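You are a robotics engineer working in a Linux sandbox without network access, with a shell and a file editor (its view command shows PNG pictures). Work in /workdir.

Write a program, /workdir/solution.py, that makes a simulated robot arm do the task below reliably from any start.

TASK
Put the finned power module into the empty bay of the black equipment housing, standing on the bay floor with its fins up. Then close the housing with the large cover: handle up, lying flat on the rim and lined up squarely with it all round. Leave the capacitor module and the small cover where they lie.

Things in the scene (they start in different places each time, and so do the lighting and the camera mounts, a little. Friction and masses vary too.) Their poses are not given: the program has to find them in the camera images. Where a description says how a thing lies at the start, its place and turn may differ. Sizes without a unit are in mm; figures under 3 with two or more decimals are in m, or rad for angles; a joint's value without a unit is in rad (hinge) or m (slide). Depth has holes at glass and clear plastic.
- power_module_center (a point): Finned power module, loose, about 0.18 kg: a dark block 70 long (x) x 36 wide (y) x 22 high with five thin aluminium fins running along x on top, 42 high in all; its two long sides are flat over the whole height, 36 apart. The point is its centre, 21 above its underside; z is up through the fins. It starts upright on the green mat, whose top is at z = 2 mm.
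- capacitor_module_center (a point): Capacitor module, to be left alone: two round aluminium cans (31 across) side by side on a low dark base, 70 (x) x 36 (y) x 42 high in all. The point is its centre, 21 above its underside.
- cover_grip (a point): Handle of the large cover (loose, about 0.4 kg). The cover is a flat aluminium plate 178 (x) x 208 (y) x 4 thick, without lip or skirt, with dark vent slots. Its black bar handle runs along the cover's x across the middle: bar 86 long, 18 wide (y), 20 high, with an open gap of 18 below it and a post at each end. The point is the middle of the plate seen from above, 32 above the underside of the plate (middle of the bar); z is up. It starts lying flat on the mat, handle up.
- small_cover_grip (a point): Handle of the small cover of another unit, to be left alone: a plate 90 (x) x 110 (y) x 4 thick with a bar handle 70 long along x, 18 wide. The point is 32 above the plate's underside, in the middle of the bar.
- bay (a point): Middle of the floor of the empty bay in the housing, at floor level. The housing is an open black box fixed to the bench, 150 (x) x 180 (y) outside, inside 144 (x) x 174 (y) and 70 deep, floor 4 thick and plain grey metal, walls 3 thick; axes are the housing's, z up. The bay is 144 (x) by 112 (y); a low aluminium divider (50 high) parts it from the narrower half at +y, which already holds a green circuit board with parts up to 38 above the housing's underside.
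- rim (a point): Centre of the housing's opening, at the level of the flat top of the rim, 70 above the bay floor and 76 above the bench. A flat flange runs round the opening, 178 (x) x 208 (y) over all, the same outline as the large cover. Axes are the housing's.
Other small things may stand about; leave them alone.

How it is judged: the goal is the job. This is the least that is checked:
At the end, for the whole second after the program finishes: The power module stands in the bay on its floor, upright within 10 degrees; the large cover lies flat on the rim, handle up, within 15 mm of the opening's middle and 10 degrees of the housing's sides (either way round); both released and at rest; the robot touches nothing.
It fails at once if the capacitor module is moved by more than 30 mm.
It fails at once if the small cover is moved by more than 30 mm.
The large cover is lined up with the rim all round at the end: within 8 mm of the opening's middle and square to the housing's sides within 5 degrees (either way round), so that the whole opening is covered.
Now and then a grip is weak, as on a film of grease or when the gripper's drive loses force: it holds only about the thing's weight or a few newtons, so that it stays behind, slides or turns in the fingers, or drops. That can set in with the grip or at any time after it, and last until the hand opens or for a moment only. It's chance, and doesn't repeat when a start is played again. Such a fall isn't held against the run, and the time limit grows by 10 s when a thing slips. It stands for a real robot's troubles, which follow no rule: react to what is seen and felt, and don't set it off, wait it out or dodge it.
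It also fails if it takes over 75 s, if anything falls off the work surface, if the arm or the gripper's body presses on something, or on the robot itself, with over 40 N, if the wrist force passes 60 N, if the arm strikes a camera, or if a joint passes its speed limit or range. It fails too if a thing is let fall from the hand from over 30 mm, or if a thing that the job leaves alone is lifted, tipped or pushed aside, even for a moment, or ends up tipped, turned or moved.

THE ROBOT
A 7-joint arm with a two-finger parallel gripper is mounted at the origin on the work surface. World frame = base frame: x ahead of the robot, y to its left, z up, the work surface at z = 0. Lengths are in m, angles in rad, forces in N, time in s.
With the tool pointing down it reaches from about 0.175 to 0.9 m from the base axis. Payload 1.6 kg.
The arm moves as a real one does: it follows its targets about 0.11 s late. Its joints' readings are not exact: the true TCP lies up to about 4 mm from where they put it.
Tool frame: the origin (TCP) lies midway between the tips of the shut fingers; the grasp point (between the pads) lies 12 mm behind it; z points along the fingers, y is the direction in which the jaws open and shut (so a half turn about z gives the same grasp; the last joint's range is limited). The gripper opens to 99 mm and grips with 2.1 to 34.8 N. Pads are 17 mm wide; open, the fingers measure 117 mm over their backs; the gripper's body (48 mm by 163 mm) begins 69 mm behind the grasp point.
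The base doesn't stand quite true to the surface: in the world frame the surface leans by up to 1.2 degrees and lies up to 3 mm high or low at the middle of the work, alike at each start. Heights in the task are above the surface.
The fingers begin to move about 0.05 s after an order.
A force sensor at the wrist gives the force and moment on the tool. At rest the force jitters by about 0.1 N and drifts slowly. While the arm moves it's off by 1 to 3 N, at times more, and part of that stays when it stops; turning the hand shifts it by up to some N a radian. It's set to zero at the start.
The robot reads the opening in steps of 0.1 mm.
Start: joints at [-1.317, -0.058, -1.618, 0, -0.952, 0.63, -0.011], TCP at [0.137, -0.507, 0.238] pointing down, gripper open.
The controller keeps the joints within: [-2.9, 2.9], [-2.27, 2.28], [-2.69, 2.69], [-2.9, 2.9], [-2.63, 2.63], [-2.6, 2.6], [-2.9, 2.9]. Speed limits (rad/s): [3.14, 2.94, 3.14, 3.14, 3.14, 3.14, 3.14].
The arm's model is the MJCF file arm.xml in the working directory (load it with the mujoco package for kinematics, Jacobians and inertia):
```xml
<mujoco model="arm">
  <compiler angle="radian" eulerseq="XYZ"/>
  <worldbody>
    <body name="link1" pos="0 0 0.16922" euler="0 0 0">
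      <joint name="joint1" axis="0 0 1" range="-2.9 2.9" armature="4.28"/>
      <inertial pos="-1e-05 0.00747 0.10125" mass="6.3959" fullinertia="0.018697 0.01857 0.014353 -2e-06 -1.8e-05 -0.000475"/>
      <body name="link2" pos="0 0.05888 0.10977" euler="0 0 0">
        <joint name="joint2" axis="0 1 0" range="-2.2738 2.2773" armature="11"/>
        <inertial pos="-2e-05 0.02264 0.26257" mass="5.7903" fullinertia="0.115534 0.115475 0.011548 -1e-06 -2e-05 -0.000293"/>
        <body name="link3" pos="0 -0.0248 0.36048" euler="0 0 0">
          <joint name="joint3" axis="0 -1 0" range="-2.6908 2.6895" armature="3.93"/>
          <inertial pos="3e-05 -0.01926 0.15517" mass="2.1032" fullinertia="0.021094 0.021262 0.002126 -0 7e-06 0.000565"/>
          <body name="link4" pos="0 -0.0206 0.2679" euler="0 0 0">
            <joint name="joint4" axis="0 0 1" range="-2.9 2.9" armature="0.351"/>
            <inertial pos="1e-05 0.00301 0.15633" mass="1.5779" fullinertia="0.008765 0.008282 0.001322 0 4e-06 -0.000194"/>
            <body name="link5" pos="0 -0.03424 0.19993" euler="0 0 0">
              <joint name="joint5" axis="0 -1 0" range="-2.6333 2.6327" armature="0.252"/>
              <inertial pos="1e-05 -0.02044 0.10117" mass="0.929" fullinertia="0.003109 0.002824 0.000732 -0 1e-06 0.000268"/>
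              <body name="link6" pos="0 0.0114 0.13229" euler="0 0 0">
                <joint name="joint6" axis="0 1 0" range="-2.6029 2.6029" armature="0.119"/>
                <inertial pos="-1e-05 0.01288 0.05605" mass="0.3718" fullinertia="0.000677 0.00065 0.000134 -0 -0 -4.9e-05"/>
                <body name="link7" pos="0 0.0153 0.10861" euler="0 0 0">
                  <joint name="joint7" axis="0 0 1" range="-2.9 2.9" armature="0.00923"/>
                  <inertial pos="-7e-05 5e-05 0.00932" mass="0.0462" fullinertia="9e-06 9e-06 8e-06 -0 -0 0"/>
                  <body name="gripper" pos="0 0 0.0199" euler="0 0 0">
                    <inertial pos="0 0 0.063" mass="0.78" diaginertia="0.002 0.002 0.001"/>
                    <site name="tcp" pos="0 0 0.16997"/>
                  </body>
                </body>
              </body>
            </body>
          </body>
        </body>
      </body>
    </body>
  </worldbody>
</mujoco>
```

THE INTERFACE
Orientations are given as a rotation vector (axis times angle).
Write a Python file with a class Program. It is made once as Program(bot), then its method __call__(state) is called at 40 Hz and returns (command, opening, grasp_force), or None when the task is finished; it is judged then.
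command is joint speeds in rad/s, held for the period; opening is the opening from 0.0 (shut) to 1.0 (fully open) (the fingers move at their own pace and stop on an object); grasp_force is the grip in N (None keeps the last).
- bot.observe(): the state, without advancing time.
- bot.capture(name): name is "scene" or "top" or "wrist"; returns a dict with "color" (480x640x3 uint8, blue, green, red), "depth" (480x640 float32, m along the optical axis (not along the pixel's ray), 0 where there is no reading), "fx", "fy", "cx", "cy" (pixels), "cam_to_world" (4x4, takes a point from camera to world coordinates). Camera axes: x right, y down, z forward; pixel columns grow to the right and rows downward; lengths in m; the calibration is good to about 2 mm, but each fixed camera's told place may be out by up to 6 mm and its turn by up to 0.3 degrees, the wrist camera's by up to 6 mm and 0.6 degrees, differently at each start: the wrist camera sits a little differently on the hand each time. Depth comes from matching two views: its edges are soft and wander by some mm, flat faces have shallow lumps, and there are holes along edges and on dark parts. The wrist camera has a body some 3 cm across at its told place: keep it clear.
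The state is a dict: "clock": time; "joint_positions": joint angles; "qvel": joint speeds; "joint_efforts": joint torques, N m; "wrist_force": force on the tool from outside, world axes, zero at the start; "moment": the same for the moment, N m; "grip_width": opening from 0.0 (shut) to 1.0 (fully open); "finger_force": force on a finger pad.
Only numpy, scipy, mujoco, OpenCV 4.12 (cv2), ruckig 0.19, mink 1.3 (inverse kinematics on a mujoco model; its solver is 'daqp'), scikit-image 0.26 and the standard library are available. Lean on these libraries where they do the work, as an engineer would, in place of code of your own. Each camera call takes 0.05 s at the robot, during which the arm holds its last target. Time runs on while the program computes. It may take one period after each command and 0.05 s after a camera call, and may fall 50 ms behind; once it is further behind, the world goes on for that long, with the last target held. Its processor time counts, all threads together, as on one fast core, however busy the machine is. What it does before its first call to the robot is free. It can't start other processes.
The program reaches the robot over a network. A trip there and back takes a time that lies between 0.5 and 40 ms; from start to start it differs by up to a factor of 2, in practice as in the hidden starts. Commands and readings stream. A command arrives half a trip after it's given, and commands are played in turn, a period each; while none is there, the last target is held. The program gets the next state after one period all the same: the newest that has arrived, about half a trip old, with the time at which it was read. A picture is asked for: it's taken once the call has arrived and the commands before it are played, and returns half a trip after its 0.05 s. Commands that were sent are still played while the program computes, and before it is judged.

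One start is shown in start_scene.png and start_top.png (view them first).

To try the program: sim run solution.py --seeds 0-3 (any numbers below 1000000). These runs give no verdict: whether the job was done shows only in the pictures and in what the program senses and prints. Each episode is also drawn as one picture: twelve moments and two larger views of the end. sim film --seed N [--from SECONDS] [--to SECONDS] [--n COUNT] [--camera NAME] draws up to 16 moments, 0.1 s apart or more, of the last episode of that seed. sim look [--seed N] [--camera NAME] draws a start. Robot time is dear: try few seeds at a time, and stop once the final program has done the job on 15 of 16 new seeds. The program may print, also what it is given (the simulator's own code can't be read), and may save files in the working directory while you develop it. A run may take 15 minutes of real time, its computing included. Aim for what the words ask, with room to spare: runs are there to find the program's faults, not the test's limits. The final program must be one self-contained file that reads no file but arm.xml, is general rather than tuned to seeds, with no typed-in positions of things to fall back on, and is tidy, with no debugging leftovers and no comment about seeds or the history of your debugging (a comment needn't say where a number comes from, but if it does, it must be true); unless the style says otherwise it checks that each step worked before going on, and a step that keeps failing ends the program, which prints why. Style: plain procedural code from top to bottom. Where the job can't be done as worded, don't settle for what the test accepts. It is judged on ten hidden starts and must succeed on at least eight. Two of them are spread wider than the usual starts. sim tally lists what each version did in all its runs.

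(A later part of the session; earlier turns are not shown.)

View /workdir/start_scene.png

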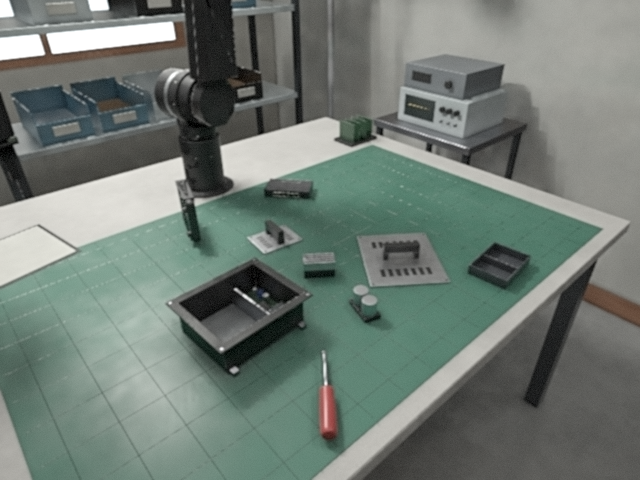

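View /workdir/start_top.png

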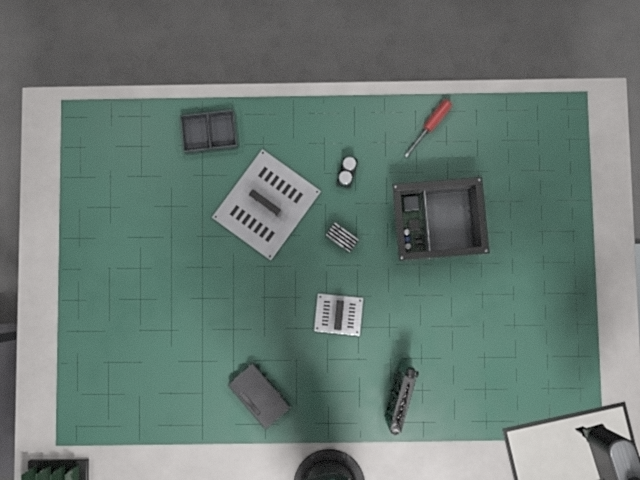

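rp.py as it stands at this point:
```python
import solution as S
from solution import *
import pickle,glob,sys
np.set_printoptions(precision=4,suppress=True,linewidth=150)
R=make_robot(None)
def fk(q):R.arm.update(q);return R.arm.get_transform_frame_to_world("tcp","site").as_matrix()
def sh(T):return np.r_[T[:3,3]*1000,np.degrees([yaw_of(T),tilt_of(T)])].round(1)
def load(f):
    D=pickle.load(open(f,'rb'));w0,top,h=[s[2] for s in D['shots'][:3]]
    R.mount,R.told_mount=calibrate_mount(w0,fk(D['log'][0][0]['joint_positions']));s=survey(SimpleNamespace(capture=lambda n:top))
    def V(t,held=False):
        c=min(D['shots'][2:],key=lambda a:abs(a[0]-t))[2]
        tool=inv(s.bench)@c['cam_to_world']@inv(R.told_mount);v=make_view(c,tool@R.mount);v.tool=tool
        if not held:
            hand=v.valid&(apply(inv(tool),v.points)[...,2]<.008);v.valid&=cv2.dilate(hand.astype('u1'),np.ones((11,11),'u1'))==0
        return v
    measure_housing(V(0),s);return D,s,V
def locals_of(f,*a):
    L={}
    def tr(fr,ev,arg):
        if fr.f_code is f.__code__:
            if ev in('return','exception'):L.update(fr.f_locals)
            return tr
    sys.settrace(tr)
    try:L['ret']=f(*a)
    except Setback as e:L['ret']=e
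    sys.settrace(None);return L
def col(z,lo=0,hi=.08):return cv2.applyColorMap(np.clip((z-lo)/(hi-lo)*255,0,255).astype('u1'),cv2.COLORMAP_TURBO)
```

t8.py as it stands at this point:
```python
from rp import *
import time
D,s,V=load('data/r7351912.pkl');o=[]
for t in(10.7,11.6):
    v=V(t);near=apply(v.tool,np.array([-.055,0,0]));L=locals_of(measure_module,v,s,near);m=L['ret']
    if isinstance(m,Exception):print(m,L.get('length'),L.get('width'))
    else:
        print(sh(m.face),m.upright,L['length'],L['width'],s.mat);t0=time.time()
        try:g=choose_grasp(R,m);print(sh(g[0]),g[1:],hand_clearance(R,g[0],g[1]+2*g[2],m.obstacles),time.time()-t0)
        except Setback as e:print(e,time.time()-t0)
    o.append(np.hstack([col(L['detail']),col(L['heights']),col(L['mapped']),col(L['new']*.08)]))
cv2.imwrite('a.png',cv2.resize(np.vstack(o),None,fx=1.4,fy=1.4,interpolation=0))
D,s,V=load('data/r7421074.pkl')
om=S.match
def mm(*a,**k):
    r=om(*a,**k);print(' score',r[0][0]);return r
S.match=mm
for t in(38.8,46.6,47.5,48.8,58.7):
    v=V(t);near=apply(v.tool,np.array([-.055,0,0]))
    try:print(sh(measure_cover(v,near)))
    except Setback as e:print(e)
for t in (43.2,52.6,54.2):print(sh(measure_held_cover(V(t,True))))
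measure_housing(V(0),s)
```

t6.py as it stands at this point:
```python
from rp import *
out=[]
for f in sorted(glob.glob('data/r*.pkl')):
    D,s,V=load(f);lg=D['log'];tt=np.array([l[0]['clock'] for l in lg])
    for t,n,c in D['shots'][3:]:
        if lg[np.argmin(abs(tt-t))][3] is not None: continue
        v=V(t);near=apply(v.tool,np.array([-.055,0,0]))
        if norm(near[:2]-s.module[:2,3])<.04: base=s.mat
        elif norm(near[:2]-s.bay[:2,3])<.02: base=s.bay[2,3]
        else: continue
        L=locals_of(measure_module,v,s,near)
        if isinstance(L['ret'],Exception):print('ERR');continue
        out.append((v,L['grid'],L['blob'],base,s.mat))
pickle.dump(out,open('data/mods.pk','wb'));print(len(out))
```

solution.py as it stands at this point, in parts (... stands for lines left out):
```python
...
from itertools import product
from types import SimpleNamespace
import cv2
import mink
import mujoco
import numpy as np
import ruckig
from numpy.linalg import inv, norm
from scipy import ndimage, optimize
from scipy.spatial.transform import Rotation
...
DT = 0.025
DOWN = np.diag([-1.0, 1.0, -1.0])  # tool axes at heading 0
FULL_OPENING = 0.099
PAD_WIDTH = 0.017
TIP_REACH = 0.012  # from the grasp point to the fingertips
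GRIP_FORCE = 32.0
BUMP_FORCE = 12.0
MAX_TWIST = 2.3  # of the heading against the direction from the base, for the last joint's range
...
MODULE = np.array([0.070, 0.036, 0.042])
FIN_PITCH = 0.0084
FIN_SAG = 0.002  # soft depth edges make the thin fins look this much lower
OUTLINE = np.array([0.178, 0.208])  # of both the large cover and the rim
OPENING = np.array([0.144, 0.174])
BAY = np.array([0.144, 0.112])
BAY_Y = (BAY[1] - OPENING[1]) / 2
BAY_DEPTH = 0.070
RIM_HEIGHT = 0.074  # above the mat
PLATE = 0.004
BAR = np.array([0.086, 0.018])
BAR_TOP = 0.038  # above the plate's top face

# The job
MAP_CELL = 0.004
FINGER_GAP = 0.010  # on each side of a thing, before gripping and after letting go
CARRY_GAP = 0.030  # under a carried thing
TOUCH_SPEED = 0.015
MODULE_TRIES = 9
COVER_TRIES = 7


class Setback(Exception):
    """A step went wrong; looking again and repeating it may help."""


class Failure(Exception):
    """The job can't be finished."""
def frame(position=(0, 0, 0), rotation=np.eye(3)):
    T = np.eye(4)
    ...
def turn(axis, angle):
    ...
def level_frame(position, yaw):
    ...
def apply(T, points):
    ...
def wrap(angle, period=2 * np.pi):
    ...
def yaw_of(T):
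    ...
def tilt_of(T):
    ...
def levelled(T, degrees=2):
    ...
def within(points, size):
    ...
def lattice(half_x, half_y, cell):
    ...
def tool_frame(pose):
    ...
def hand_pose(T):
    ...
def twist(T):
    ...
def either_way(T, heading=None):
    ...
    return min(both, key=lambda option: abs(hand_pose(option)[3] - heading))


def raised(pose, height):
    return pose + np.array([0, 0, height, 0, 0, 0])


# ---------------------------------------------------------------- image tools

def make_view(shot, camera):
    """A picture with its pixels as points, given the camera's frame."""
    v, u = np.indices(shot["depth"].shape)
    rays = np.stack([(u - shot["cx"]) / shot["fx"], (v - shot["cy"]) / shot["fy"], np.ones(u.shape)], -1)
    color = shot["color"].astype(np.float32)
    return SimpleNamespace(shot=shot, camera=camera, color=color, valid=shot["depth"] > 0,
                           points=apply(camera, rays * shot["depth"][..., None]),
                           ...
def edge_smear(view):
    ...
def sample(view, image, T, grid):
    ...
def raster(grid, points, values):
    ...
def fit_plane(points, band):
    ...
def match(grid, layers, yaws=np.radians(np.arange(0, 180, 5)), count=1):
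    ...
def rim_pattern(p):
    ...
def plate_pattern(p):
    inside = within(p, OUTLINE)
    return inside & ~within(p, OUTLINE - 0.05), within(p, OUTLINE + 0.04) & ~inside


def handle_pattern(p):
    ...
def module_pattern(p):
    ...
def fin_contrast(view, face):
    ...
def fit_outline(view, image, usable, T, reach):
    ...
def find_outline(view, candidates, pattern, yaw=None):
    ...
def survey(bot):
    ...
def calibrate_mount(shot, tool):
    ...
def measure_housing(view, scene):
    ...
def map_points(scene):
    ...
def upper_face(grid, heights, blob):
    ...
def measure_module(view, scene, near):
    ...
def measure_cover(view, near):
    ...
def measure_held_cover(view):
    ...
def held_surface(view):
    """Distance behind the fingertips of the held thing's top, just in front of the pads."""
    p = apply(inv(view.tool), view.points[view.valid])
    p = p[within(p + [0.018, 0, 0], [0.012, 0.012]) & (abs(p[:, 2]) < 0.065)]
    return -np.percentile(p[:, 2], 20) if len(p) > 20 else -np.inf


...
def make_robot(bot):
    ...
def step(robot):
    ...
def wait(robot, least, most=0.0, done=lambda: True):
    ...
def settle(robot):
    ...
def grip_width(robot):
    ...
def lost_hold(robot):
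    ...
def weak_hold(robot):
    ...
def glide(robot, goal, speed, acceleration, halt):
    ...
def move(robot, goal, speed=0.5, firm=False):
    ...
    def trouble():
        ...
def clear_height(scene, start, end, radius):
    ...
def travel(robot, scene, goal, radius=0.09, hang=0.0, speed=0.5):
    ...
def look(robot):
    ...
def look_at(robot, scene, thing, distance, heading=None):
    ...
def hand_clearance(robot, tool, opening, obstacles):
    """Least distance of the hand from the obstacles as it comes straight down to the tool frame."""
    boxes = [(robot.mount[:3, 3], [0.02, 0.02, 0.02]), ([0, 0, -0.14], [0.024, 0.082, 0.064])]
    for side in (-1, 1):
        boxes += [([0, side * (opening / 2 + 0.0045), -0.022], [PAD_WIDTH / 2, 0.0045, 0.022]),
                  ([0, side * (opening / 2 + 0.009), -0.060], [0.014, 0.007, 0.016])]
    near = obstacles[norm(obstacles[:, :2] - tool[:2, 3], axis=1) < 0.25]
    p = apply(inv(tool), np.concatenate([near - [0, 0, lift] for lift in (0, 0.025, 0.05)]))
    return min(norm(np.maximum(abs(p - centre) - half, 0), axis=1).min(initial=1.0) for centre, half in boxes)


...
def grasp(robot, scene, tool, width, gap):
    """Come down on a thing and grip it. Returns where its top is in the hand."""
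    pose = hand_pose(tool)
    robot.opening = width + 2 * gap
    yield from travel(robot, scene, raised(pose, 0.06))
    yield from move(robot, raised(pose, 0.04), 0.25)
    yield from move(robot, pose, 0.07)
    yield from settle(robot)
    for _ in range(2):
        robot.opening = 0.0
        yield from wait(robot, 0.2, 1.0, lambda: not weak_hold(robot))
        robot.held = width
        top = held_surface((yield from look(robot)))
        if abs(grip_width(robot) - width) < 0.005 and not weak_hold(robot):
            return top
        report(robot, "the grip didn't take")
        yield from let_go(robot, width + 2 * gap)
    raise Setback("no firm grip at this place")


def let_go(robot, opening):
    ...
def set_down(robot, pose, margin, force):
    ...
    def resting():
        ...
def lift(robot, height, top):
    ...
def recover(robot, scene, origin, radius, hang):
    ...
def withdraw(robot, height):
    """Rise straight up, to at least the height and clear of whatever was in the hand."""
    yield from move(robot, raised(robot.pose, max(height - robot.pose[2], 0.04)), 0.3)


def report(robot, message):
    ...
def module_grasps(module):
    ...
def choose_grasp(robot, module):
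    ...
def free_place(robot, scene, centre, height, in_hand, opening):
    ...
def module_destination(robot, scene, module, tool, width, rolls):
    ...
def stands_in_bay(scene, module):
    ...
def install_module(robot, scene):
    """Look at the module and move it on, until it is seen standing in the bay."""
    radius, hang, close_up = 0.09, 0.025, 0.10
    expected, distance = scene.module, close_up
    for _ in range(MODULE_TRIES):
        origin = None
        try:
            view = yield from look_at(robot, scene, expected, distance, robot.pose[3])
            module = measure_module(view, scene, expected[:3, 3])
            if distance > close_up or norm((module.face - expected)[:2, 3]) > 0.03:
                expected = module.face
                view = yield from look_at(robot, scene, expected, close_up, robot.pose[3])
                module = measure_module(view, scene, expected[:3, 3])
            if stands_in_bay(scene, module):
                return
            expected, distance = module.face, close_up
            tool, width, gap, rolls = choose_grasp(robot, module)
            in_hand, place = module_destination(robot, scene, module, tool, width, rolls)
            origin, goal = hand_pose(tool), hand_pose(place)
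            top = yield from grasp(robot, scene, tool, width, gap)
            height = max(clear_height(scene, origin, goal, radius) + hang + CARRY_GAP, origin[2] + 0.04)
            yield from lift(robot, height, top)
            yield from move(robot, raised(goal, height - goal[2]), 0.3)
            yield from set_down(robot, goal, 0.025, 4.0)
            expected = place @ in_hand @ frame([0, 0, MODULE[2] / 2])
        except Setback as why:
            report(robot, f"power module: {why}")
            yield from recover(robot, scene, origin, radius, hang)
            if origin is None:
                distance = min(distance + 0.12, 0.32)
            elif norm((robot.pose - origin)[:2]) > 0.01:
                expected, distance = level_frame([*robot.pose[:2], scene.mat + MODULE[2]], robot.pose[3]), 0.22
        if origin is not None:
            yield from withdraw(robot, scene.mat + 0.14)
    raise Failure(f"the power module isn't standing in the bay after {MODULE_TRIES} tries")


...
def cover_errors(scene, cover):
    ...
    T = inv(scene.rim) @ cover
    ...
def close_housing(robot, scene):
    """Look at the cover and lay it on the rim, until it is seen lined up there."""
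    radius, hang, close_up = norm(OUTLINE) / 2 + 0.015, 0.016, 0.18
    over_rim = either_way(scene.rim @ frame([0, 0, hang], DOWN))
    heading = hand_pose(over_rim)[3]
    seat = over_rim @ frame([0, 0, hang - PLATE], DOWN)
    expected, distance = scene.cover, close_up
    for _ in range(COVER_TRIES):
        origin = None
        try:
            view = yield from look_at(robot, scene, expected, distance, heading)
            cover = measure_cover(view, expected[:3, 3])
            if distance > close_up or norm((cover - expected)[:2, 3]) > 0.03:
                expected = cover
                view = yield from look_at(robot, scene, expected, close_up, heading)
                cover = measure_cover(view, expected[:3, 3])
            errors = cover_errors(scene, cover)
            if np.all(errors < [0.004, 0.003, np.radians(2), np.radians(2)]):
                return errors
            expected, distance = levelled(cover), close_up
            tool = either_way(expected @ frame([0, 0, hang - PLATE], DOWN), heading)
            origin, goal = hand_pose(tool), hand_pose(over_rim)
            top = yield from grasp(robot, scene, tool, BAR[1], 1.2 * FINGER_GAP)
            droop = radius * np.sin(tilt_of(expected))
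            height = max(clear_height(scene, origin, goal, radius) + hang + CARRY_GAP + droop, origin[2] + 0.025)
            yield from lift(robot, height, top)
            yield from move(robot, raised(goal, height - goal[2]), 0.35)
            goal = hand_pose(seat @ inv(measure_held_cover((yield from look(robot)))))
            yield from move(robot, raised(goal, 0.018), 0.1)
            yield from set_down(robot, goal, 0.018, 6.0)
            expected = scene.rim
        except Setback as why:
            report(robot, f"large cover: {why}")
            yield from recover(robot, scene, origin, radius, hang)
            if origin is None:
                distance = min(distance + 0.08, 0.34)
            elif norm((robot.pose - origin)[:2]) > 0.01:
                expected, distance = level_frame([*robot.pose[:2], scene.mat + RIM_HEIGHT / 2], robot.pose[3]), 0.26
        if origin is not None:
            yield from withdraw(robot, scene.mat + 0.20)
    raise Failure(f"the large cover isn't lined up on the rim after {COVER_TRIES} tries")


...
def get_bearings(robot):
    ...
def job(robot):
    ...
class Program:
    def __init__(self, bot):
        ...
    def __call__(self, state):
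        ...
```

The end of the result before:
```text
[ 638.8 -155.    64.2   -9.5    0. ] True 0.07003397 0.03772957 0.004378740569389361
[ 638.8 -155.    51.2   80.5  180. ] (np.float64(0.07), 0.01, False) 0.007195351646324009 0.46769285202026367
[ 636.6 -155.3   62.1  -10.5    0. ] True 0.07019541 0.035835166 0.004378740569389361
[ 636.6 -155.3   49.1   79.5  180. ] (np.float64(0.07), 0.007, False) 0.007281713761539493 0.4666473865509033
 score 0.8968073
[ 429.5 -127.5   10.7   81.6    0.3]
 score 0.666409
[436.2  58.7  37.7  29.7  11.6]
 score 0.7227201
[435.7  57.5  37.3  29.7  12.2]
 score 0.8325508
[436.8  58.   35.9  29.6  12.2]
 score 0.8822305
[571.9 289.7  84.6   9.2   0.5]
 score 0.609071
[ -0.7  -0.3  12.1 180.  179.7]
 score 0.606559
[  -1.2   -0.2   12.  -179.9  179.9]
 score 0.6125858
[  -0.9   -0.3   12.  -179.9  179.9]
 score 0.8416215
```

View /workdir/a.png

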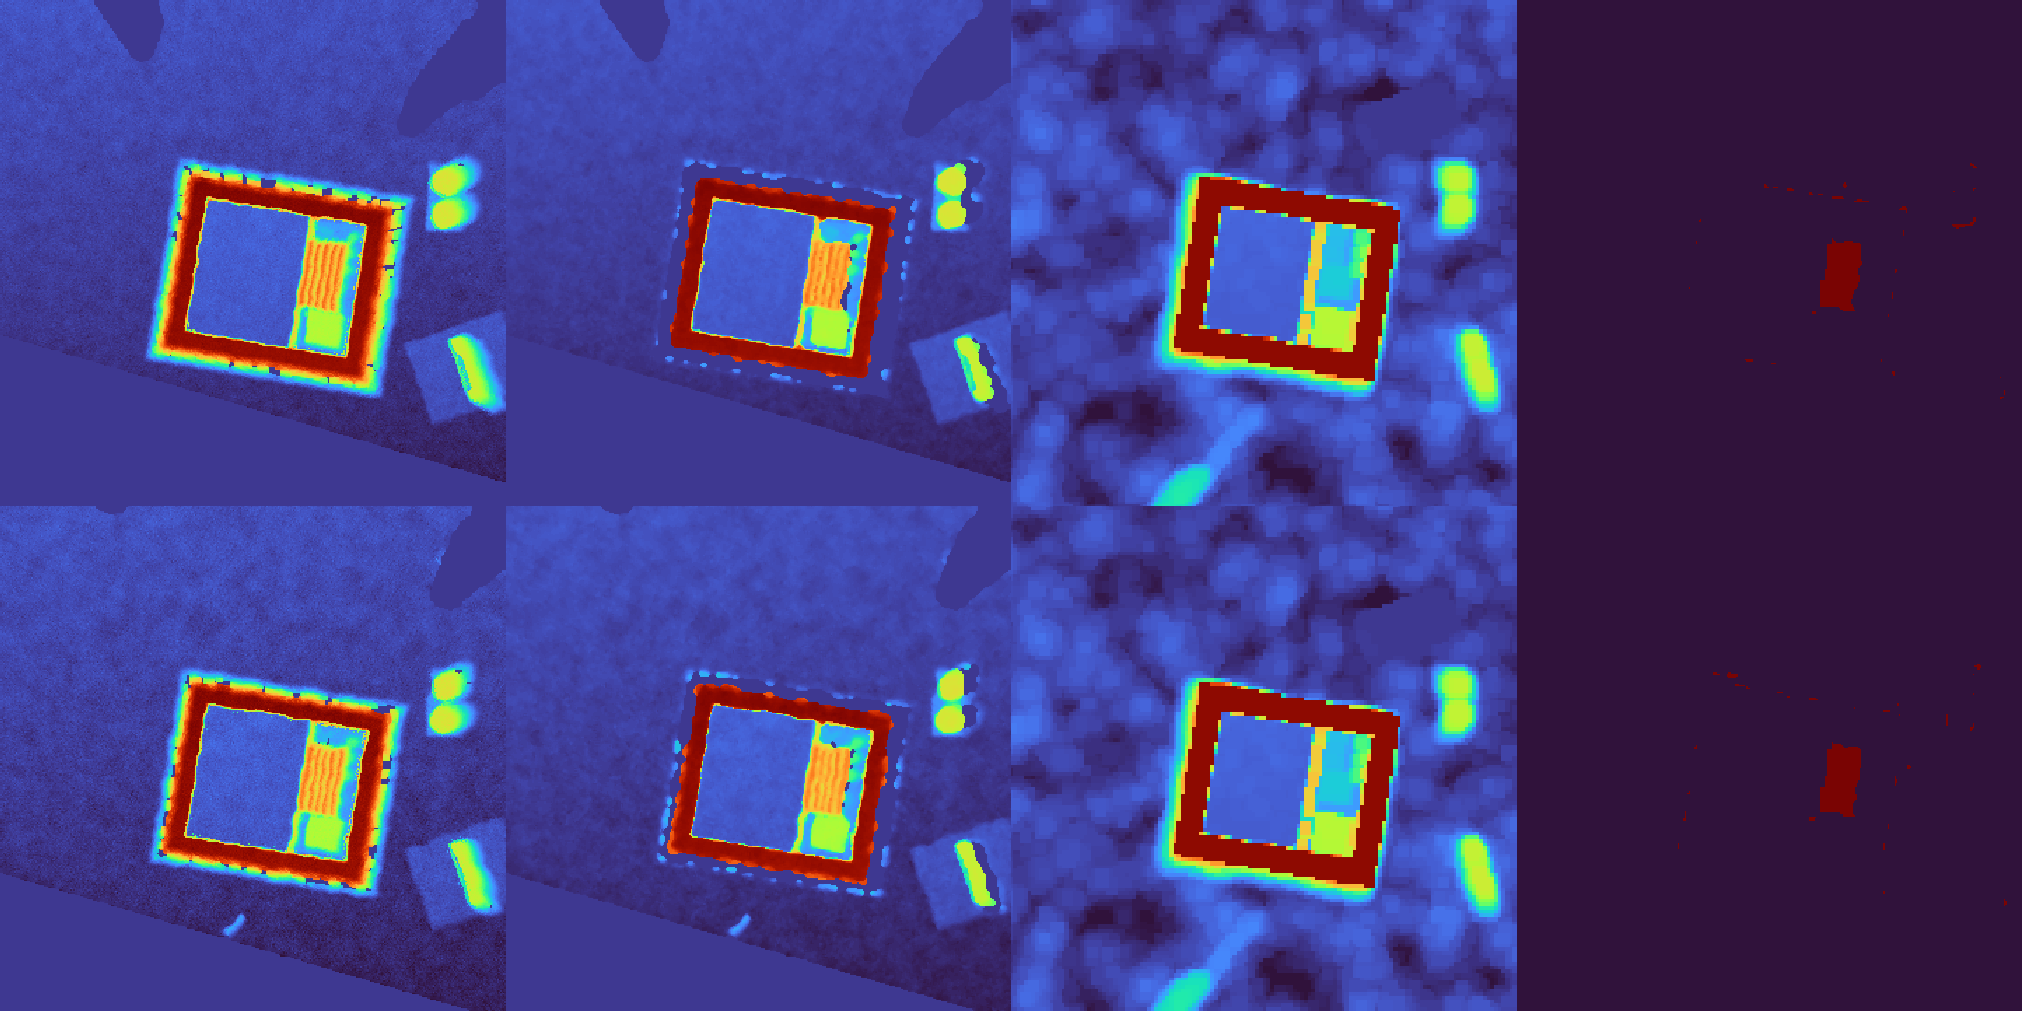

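```bash
cd /workdir; python - <<'E'
s=open('solution.py').read()
def rep(a,b,n=1):
    global s
    assert s.count(a)==n,a
    s=s.replace(a,b)
rep('''    return inside & ~within(p, OUTLINE - 0.05), within''','''    return inside, within''')
rep('''

# ---------------------------------------------------------------- image tools''','''

def backed_off(pose, distance):
    return np.r_[pose[:3] - distance * tool_frame(pose)[:3, 2], pose[3:]]


# ---------------------------------------------------------------- image tools''')
rep("within(p + [0.018, 0, 0], [0.012, 0.012])","within(p + [0.009, 0, 0], [0.012, 0.010])")
rep("just in front of the pads","between the pads")
rep('''as it comes straight down to the tool frame."""''','''at the tool frame, and on its ways in and out."""''')
rep('''    p = apply(inv(tool), np.concatenate([near - [0, 0, lift] for lift in (0, 0.025, 0.05)]))''',
'''    ways = ([0, 0, 0], [0, 0, 0.025], [0, 0, 0.05], -0.04 * tool[:3, 2])
    p = apply(inv(tool), np.concatenate([near - way for way in ways]))''')
rep('''    yield from travel(robot, scene, raised(pose, 0.06))
    yield from move(robot, raised(pose, 0.04), 0.25)
''','''    yield from travel(robot, scene, raised(backed_off(pose, 0.04), 0.02))
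    yield from move(robot, backed_off(pose, 0.04), 0.25)
''')
rep('''        if abs(grip_width(robot) - width) < 0.005 and not weak_hold(robot):
''','''        if abs(grip_width(robot) - width) < 0.007 and not weak_hold(robot):
            robot.held = grip_width(robot)
''')
rep('''    """Rise straight up, to at least the height and clear of whatever was in the hand."""
''','''    """Back away from whatever was in the hand and rise to at least the height."""
    if norm(robot.pose[4:]) > np.radians(5):
        yield from move(robot, backed_off(robot.pose, 0.035), 0.15)
''')
rep("    radius, hang, close_up = 0.09, 0.025, 0.10\n","    radius, hang, close_up = 0.09, 0.0, 0.10\n")
rep('''            origin, goal = hand_pose(tool), hand_pose(place)
''','''            origin, goal, hang = hand_pose(tool), hand_pose(place), in_hand[2, 3] + MODULE[0] / 2
''')
rep("                distance = min(distance + 0.12, 0.32)","                expected, distance = expected @ turn(\"z\", np.pi / 2), min(distance + 0.12, 0.32)")
rep("                distance = min(distance + 0.08, 0.34)","                expected, distance = expected @ turn(\"z\", np.pi / 2), min(distance + 0.08, 0.34)")
rep('''            if np.all(errors < [0.004, 0.003, np.radians(2), np.radians(2)]):
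''','''            slack = 1.0 if robot.state["clock"] < LAST_CORRECTION else 1.7
            if np.all(errors < [slack * 0.004, 0.003, slack * np.radians(2), np.radians(2)]):
''')
rep("COVER_TRIES = 7\n","COVER_TRIES = 7\nLAST_CORRECTION = 62.0  # later than this, a cover that is just in line is left as it lies\n")
open('solution.py','w').write(s)
E
cat > t9.py <<'E'
from rp import *
for f in sorted(glob.glob('data/r*.pkl'))[2::2]:
    D,s,V=load(f);lg=D['log'];tt=np.array([l[0]['clock'] for l in lg]);o=[]
    for t,n,c in D['shots'][3:]:
        h=lg[np.argmin(abs(tt-t))][3]
        if h is None: continue
        v=V(t,True);o.append(round(1000*float(held_surface(v)),1))
        if h<.03 and v.tool[2,3]>.05:o.append(str(sh(measure_held_cover(v))))
    print(o,sh(s.cover),sh(s.module))
E
python t9.py; python t8.py | tail -n +5
(cat solution.py dbg_tail.py; echo "INJ=dict(m=.12,c=.33)"; cat inj_tail.py) > inj.py; sim run inj.py --seeds 7,9,10,11 | grep -v held_surface
```

```text
[29.1, 29.0, 26.9, 26.9, '[ -1.9  -0.3  11.6 179.9 179.4]', 26.9, '[ -1.6  -0.1  11.7 180.  179.5]'] [430.  262.3   8.4  20.    0. ] [474.  -73.7  46.4 110.    0. ]
[28.4, 28.6, 26.3, 26.4, '[   0.7   -0.2   12.3 -179.9  179.7]', 26.3, '[  0.8  -0.3  12.3 179.9 179.7]'] [ 504.6 -190.4    9.8   80.     0. ] [608.6 113.6  47.8  35.    0. ]
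[28.7, 26.3, 31.7, 31.9, 26.1, 26.0, '[ -1.    0.1  12.4 179.9 179.6]', 26.0, '[ -1.    0.1  12.5 179.8 179.7]'] [490.4 210.7   5.5  65.    0. ] [510.4 -73.3  43.5  25.    0. ]
[29.3, 29.4] [430.  262.3   8.4  20.    0. ] [474.  -73.7  46.4 110.    0. ]
 score 0.8907069
[ 429.5 -127.5   10.7   81.6    0.3]
 score 0.71648335
[436.2  58.7  37.7  29.7  11.6]
 score 0.75438297
[435.7  57.5  37.3  29.7  12.2]
 score 0.840815
[436.8  58.   35.9  29.6  12.2]
 score 0.9007604
[571.9 289.7  84.6   9.2   0.5]
 score 0.629434
[  -0.6   -0.3   12.1 -180.   179.7]
 score 0.6255223
[  -1.3   -0.2   12.  -179.9  179.9]
 score 0.636204
[  -0.8   -0.2   12.  -179.9  179.9]
 score 0.8416215
seed 7: ran (47.9 s, 1.07 s of it while the program computed)
  peaks (forces smoothed over 0.04 s; joint_speed as a share of its limit): {'wrist_N': 10.77, 'joint_speed': 0.67}
  printed:
      2.4 measure_housing  [ 642.  -205.7   78.4   -9.5    0.6]
      3.9 measure_module [482.8 -74.   47.2 -67.2   0. ] up=True [0.07  0.036 0.042] 
      3.9 choose_grasp [482.8 -74.   17.2 112.8 180. ] 0.036 0.01 0.0 
    6.4 s: power module: the grip lost its force
      9.1 measure_module [482.5 -74.6  46.8 -67.2   0. ] up=True [0.07  0.036 0.042] 
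      9.1 choose_grasp [482.5 -74.6  16.8 112.8 180. ] 0.036 0.01 0.0 
    INJECT m 13.6167
    14.1 s: power module: the load slipped out of the fingers
      15.9 measure_module [ 568.2 -161.9  119.6  -33.7    0. ] up=True [0.07  0.036 0.042] 
      16.9 measure_module [ 570.6 -163.8  120.6  -34.4    0. ] up=True [0.07  0.036 0.042] 
      16.9 choose_grasp [ 570.6 -163.8   90.6  145.6  180. ] 0.036 0.01 0.0 
      26.3 measure_module [ 636.3 -236.7   50.3  -10.3    0. ] up=True [0.07  0.036 0.042] 
      28.1 measure_cover [436.7 259.6   9.2  19.7   0.5] 
      28.1 cover_errors [0.5084 0.0744 0.5085 0.004 ] 
    INJECT c 33.0333
    33.5 s: large cover: the load slipped out of the fingers
      35.4 measure_cover [578.6  85.    8.1 176.3   0.5] 
      36.8 measure_cover [580.6  85.    8.7 176.3   0.5] 
      36.8 cover_errors [0.297  0.0738 0.1009 0.0023] 
      42.2 measure_held_cover [  -1.8   -0.3   11.5 -180.   179.4] 
      46.3 measure_cover [ 640.7 -206.2   82.4  170.6    0.6] 
      46.3 cover_errors [0.0015 0.     0.0011 0.0008] 
    Done: the module stands in the bay and the cover lies on the rim, 1.5 mm off centre and 0.1 degrees off square.
    saved data/r7666842.pkl
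seed 9: ran (33.07 s, 1.11 s of it while the program computed)
  peaks (forces smoothed over 0.04 s; joint_speed as a share of its limit): {'wrist_N': 7.13, 'joint_speed': 0.7}
  printed:
      3.0 measure_housing  [592.6 273.4  79.8   9.3   0.4]
      4.4 measure_module [611.1 117.5  47.8  33.1   0. ] up=True [0.07  0.036 0.042] 
      4.4 choose_grasp [ 611.1  117.5   17.8 -146.9  180. ] 0.036 0.01 0.0 
    INJECT m 8.9417
    9.3 s: power module: the load slipped out of the fingers
      11.1 measure_module [586.  277.1  50.6   8.4   0. ] up=True [0.07  0.036 0.042] 
      12.1 measure_module [585.4 276.7  51.8   8.4   0. ] up=True [0.07  0.036 0.042] 
      13.9 measure_cover [ 500.2 -185.3    9.7   79.1    0.3] 
      13.9 cover_errors [0.4679 0.0741 1.218  0.0084] 
    INJECT c 18.8667
    19.3 s: large cover: the load slipped out of the fingers
      21.2 measure_cover [569.1 138.5  78.4  25.   12.3] 
      22.2 measure_cover [568.9 139.1  78.3  24.8  12.4] 
      22.2 cover_errors [0.1364 0.0055 0.2704 0.2185] 
      27.1 measure_held_cover [  1.1  -0.2  12.3 179.9 179.8] 
      31.6 measure_cover [594.2 272.7  84.    9.4   0.4] 
      31.6 cover_errors [0.0017 0.0001 0.0003 0.001 ] 
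    Done: the module stands in the bay and the cover lies on the rim, 1.7 mm off centre and 0.0 degrees off square.
    saved data/r7640192.pkl
seed 10: stopped at 75.00 s: out of time (75.0 s, 0.9 s of it while the program computed)
  peaks (forces smoothed over 0.04 s; joint_speed as a share of its limit): {'wrist_N': 11.29, 'joint_speed': 0.55}
  printed:
      2.5 measure_housing  [ 666.3 -185.    75.5  -12.2    0.1]
      3.9 measure_module [510.3 -75.4  42.4  31.3   0. ] up=True [0.07  0.036 0.042] 
      3.9 choose_grasp [ 510.3  -75.4   12.4 -148.7  180. ] 0.036 0.01 0.0 
    INJECT m 8.2833
    8.7 s: power module: the load slipped out of the fingers
      10.5 measure_module [ 656.3 -221.3   42.4  -14.6    0. ] up=False [0.042 0.07  0.036] 
      11.5 measure_module [ 656.6 -220.8   41.8  -14.6    0. ] up=False [0.042 0.07  0.036] 
      11.5 choose_grasp [ 656.6 -220.8   17.8   75.4  180. ] 0.042 0.01 0.0 
      23.1 measure_module [ 601.6 -357.    38.4    0.     0. ] up=False [0.042 0.07  0.036] 
      23.1 choose_grasp [ 601.6 -357.    14.4   90.   180. ] 0.042 0.01 0.0 
      33.7 measure_module [ 600.8 -357.    38.3    0.     0. ] up=False [0.042 0.07  0.036] 
      33.7 choose_grasp [ 600.8 -357.    14.3   90.   180. ] 0.042 0.01 0.0 
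      44.5 measure_module [ 601.6 -357.8   38.3    0.     0. ] up=False [0.042 0.07  0.036] 
      44.5 choose_grasp [ 601.6 -357.8   14.3   90.   180. ] 0.042 0.01 0.0 
      55.3 measure_module [ 600.8 -357.    38.3   -0.     0. ] up=False [0.042 0.07  0.036] 
      55.3 choose_grasp [ 600.8 -357.    14.3   90.   180. ] 0.042 0.01 0.0 
      66.0 measure_module [ 600.8 -357.    38.3   -0.     0. ] up=False [0.042 0.07  0.036] 
      66.0 choose_grasp [ 600.8 -357.    14.3   90.   180. ] 0.042 0.01 0.0 
seed 11: ran (63.6 s, 2.7 s of it while the program computed)
  peaks (forces smoothed over 0.04 s; joint_speed as a share of its limit): {'wrist_N': 37.25, 'joint_speed': 0.7}
  printed:
      2.0 measure_housing  [ 501.  -333.2   73.5  -16.4    0.5]
      3.5 measure_module [ 514.6 -112.    42.   -48.8    0. ] up=True [0.07  0.036 0.042] 
      3.5 choose_grasp [ 514.6 -112.    12.   131.2  180. ] 0.036 0.01 0.0 
    INJECT m 7.8667
    8.3 s: power module: the load slipped out of the fingers
      10.1 measure_module [ 482.9 -275.5   60.  -106.6   16.9] up=False [0.042 0.07  0.036] 
      11.8 measure_module [ 483.9 -274.4   60.3 -108.3   18.2] up=False [0.042 0.07  0.036] 
      11.8 choose_grasp [ 502.  -276.    47.6  162.   161.8] 0.042 0.004 0.0 
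    15.7 s: power module: the hand met something
      20.2 measure_module [ 485.5 -274.4   59.7 -106.3   20.1] up=False [0.042 0.07  0.036] 
    20.2 s: power module: there is no room for the fingers beside the power module
      22.2 measure_module [ 483.6 -275.1   60.1 -106.    20. ] up=False [0.042 0.07  0.036] 
      23.9 measure_module [ 484.1 -274.8   59.9 -106.4   19.9] up=False [0.042 0.07  0.036] 
      23.9 choose_grasp [ 476.6 -268.    47.7  163.8  160.1] 0.042 0.01 0.0 
    27.8 s: power module: the hand met something
      33.0 measure_module [ 485.7 -275.3   60.  -106.7   15.5] up=False [0.042 0.07  0.036] 
    33.0 s: power module: there is no room for the fingers beside the power module
      34.9 measure_module [ 483.3 -275.7   60.2 -108.1   14.7] up=False [0.042 0.07  0.036] 
      36.5 measure_module [ 485.9 -275.4   60.  -107.2   15.6] up=False [0.042 0.07  0.036] 
      36.5 choose_grasp [ 504.2 -277.4   47.5  162.7  164.4] 0.042 0.007 0.0 
    40.3 s: power module: the hand met something
      44.4 measure_module [ 484.4 -275.1   60.3 -108.3   16.1] up=False [0.042 0.07  0.036] 
    44.4 s: power module: there is no room for the fingers beside the power module
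      46.3 measure_module [ 483.5 -276.5   60.2 -107.1   15.4] up=False [0.042 0.07  0.036] 
      48.0 measure_module [ 484.7 -275.7   60.2 -106.8   16.1] up=False [0.042 0.07  0.036] 
      48.0 choose_grasp [ 468.3 -267.    47.9  163.4  163.9] 0.042 0.01 0.0 
    51.8 s: power module: the hand met something
      55.9 measure_module [ 485.4 -274.9   60.1 -106.7   15.4] up=False [0.042 0.07  0.036] 
      55.9 choose_grasp [ 477.9 -269.    47.5  163.2  164.6] 0.042 0.007 0.0 
    59.8 s: power module: the hand met something
    Stopped: the power module isn't standing in the bay after 9 tries.
    saved data/r7701771.pkl
seed 7 drawn, picture: /workdir/pics/film_25_7.png
seed 9 drawn, picture: /workdir/pics/film_25_9.png
seed 10 drawn, picture: /workdir/pics/film_25_10.png
seed 11 drawn, picture: /workdir/pics/film_25_11.png
4 run
```

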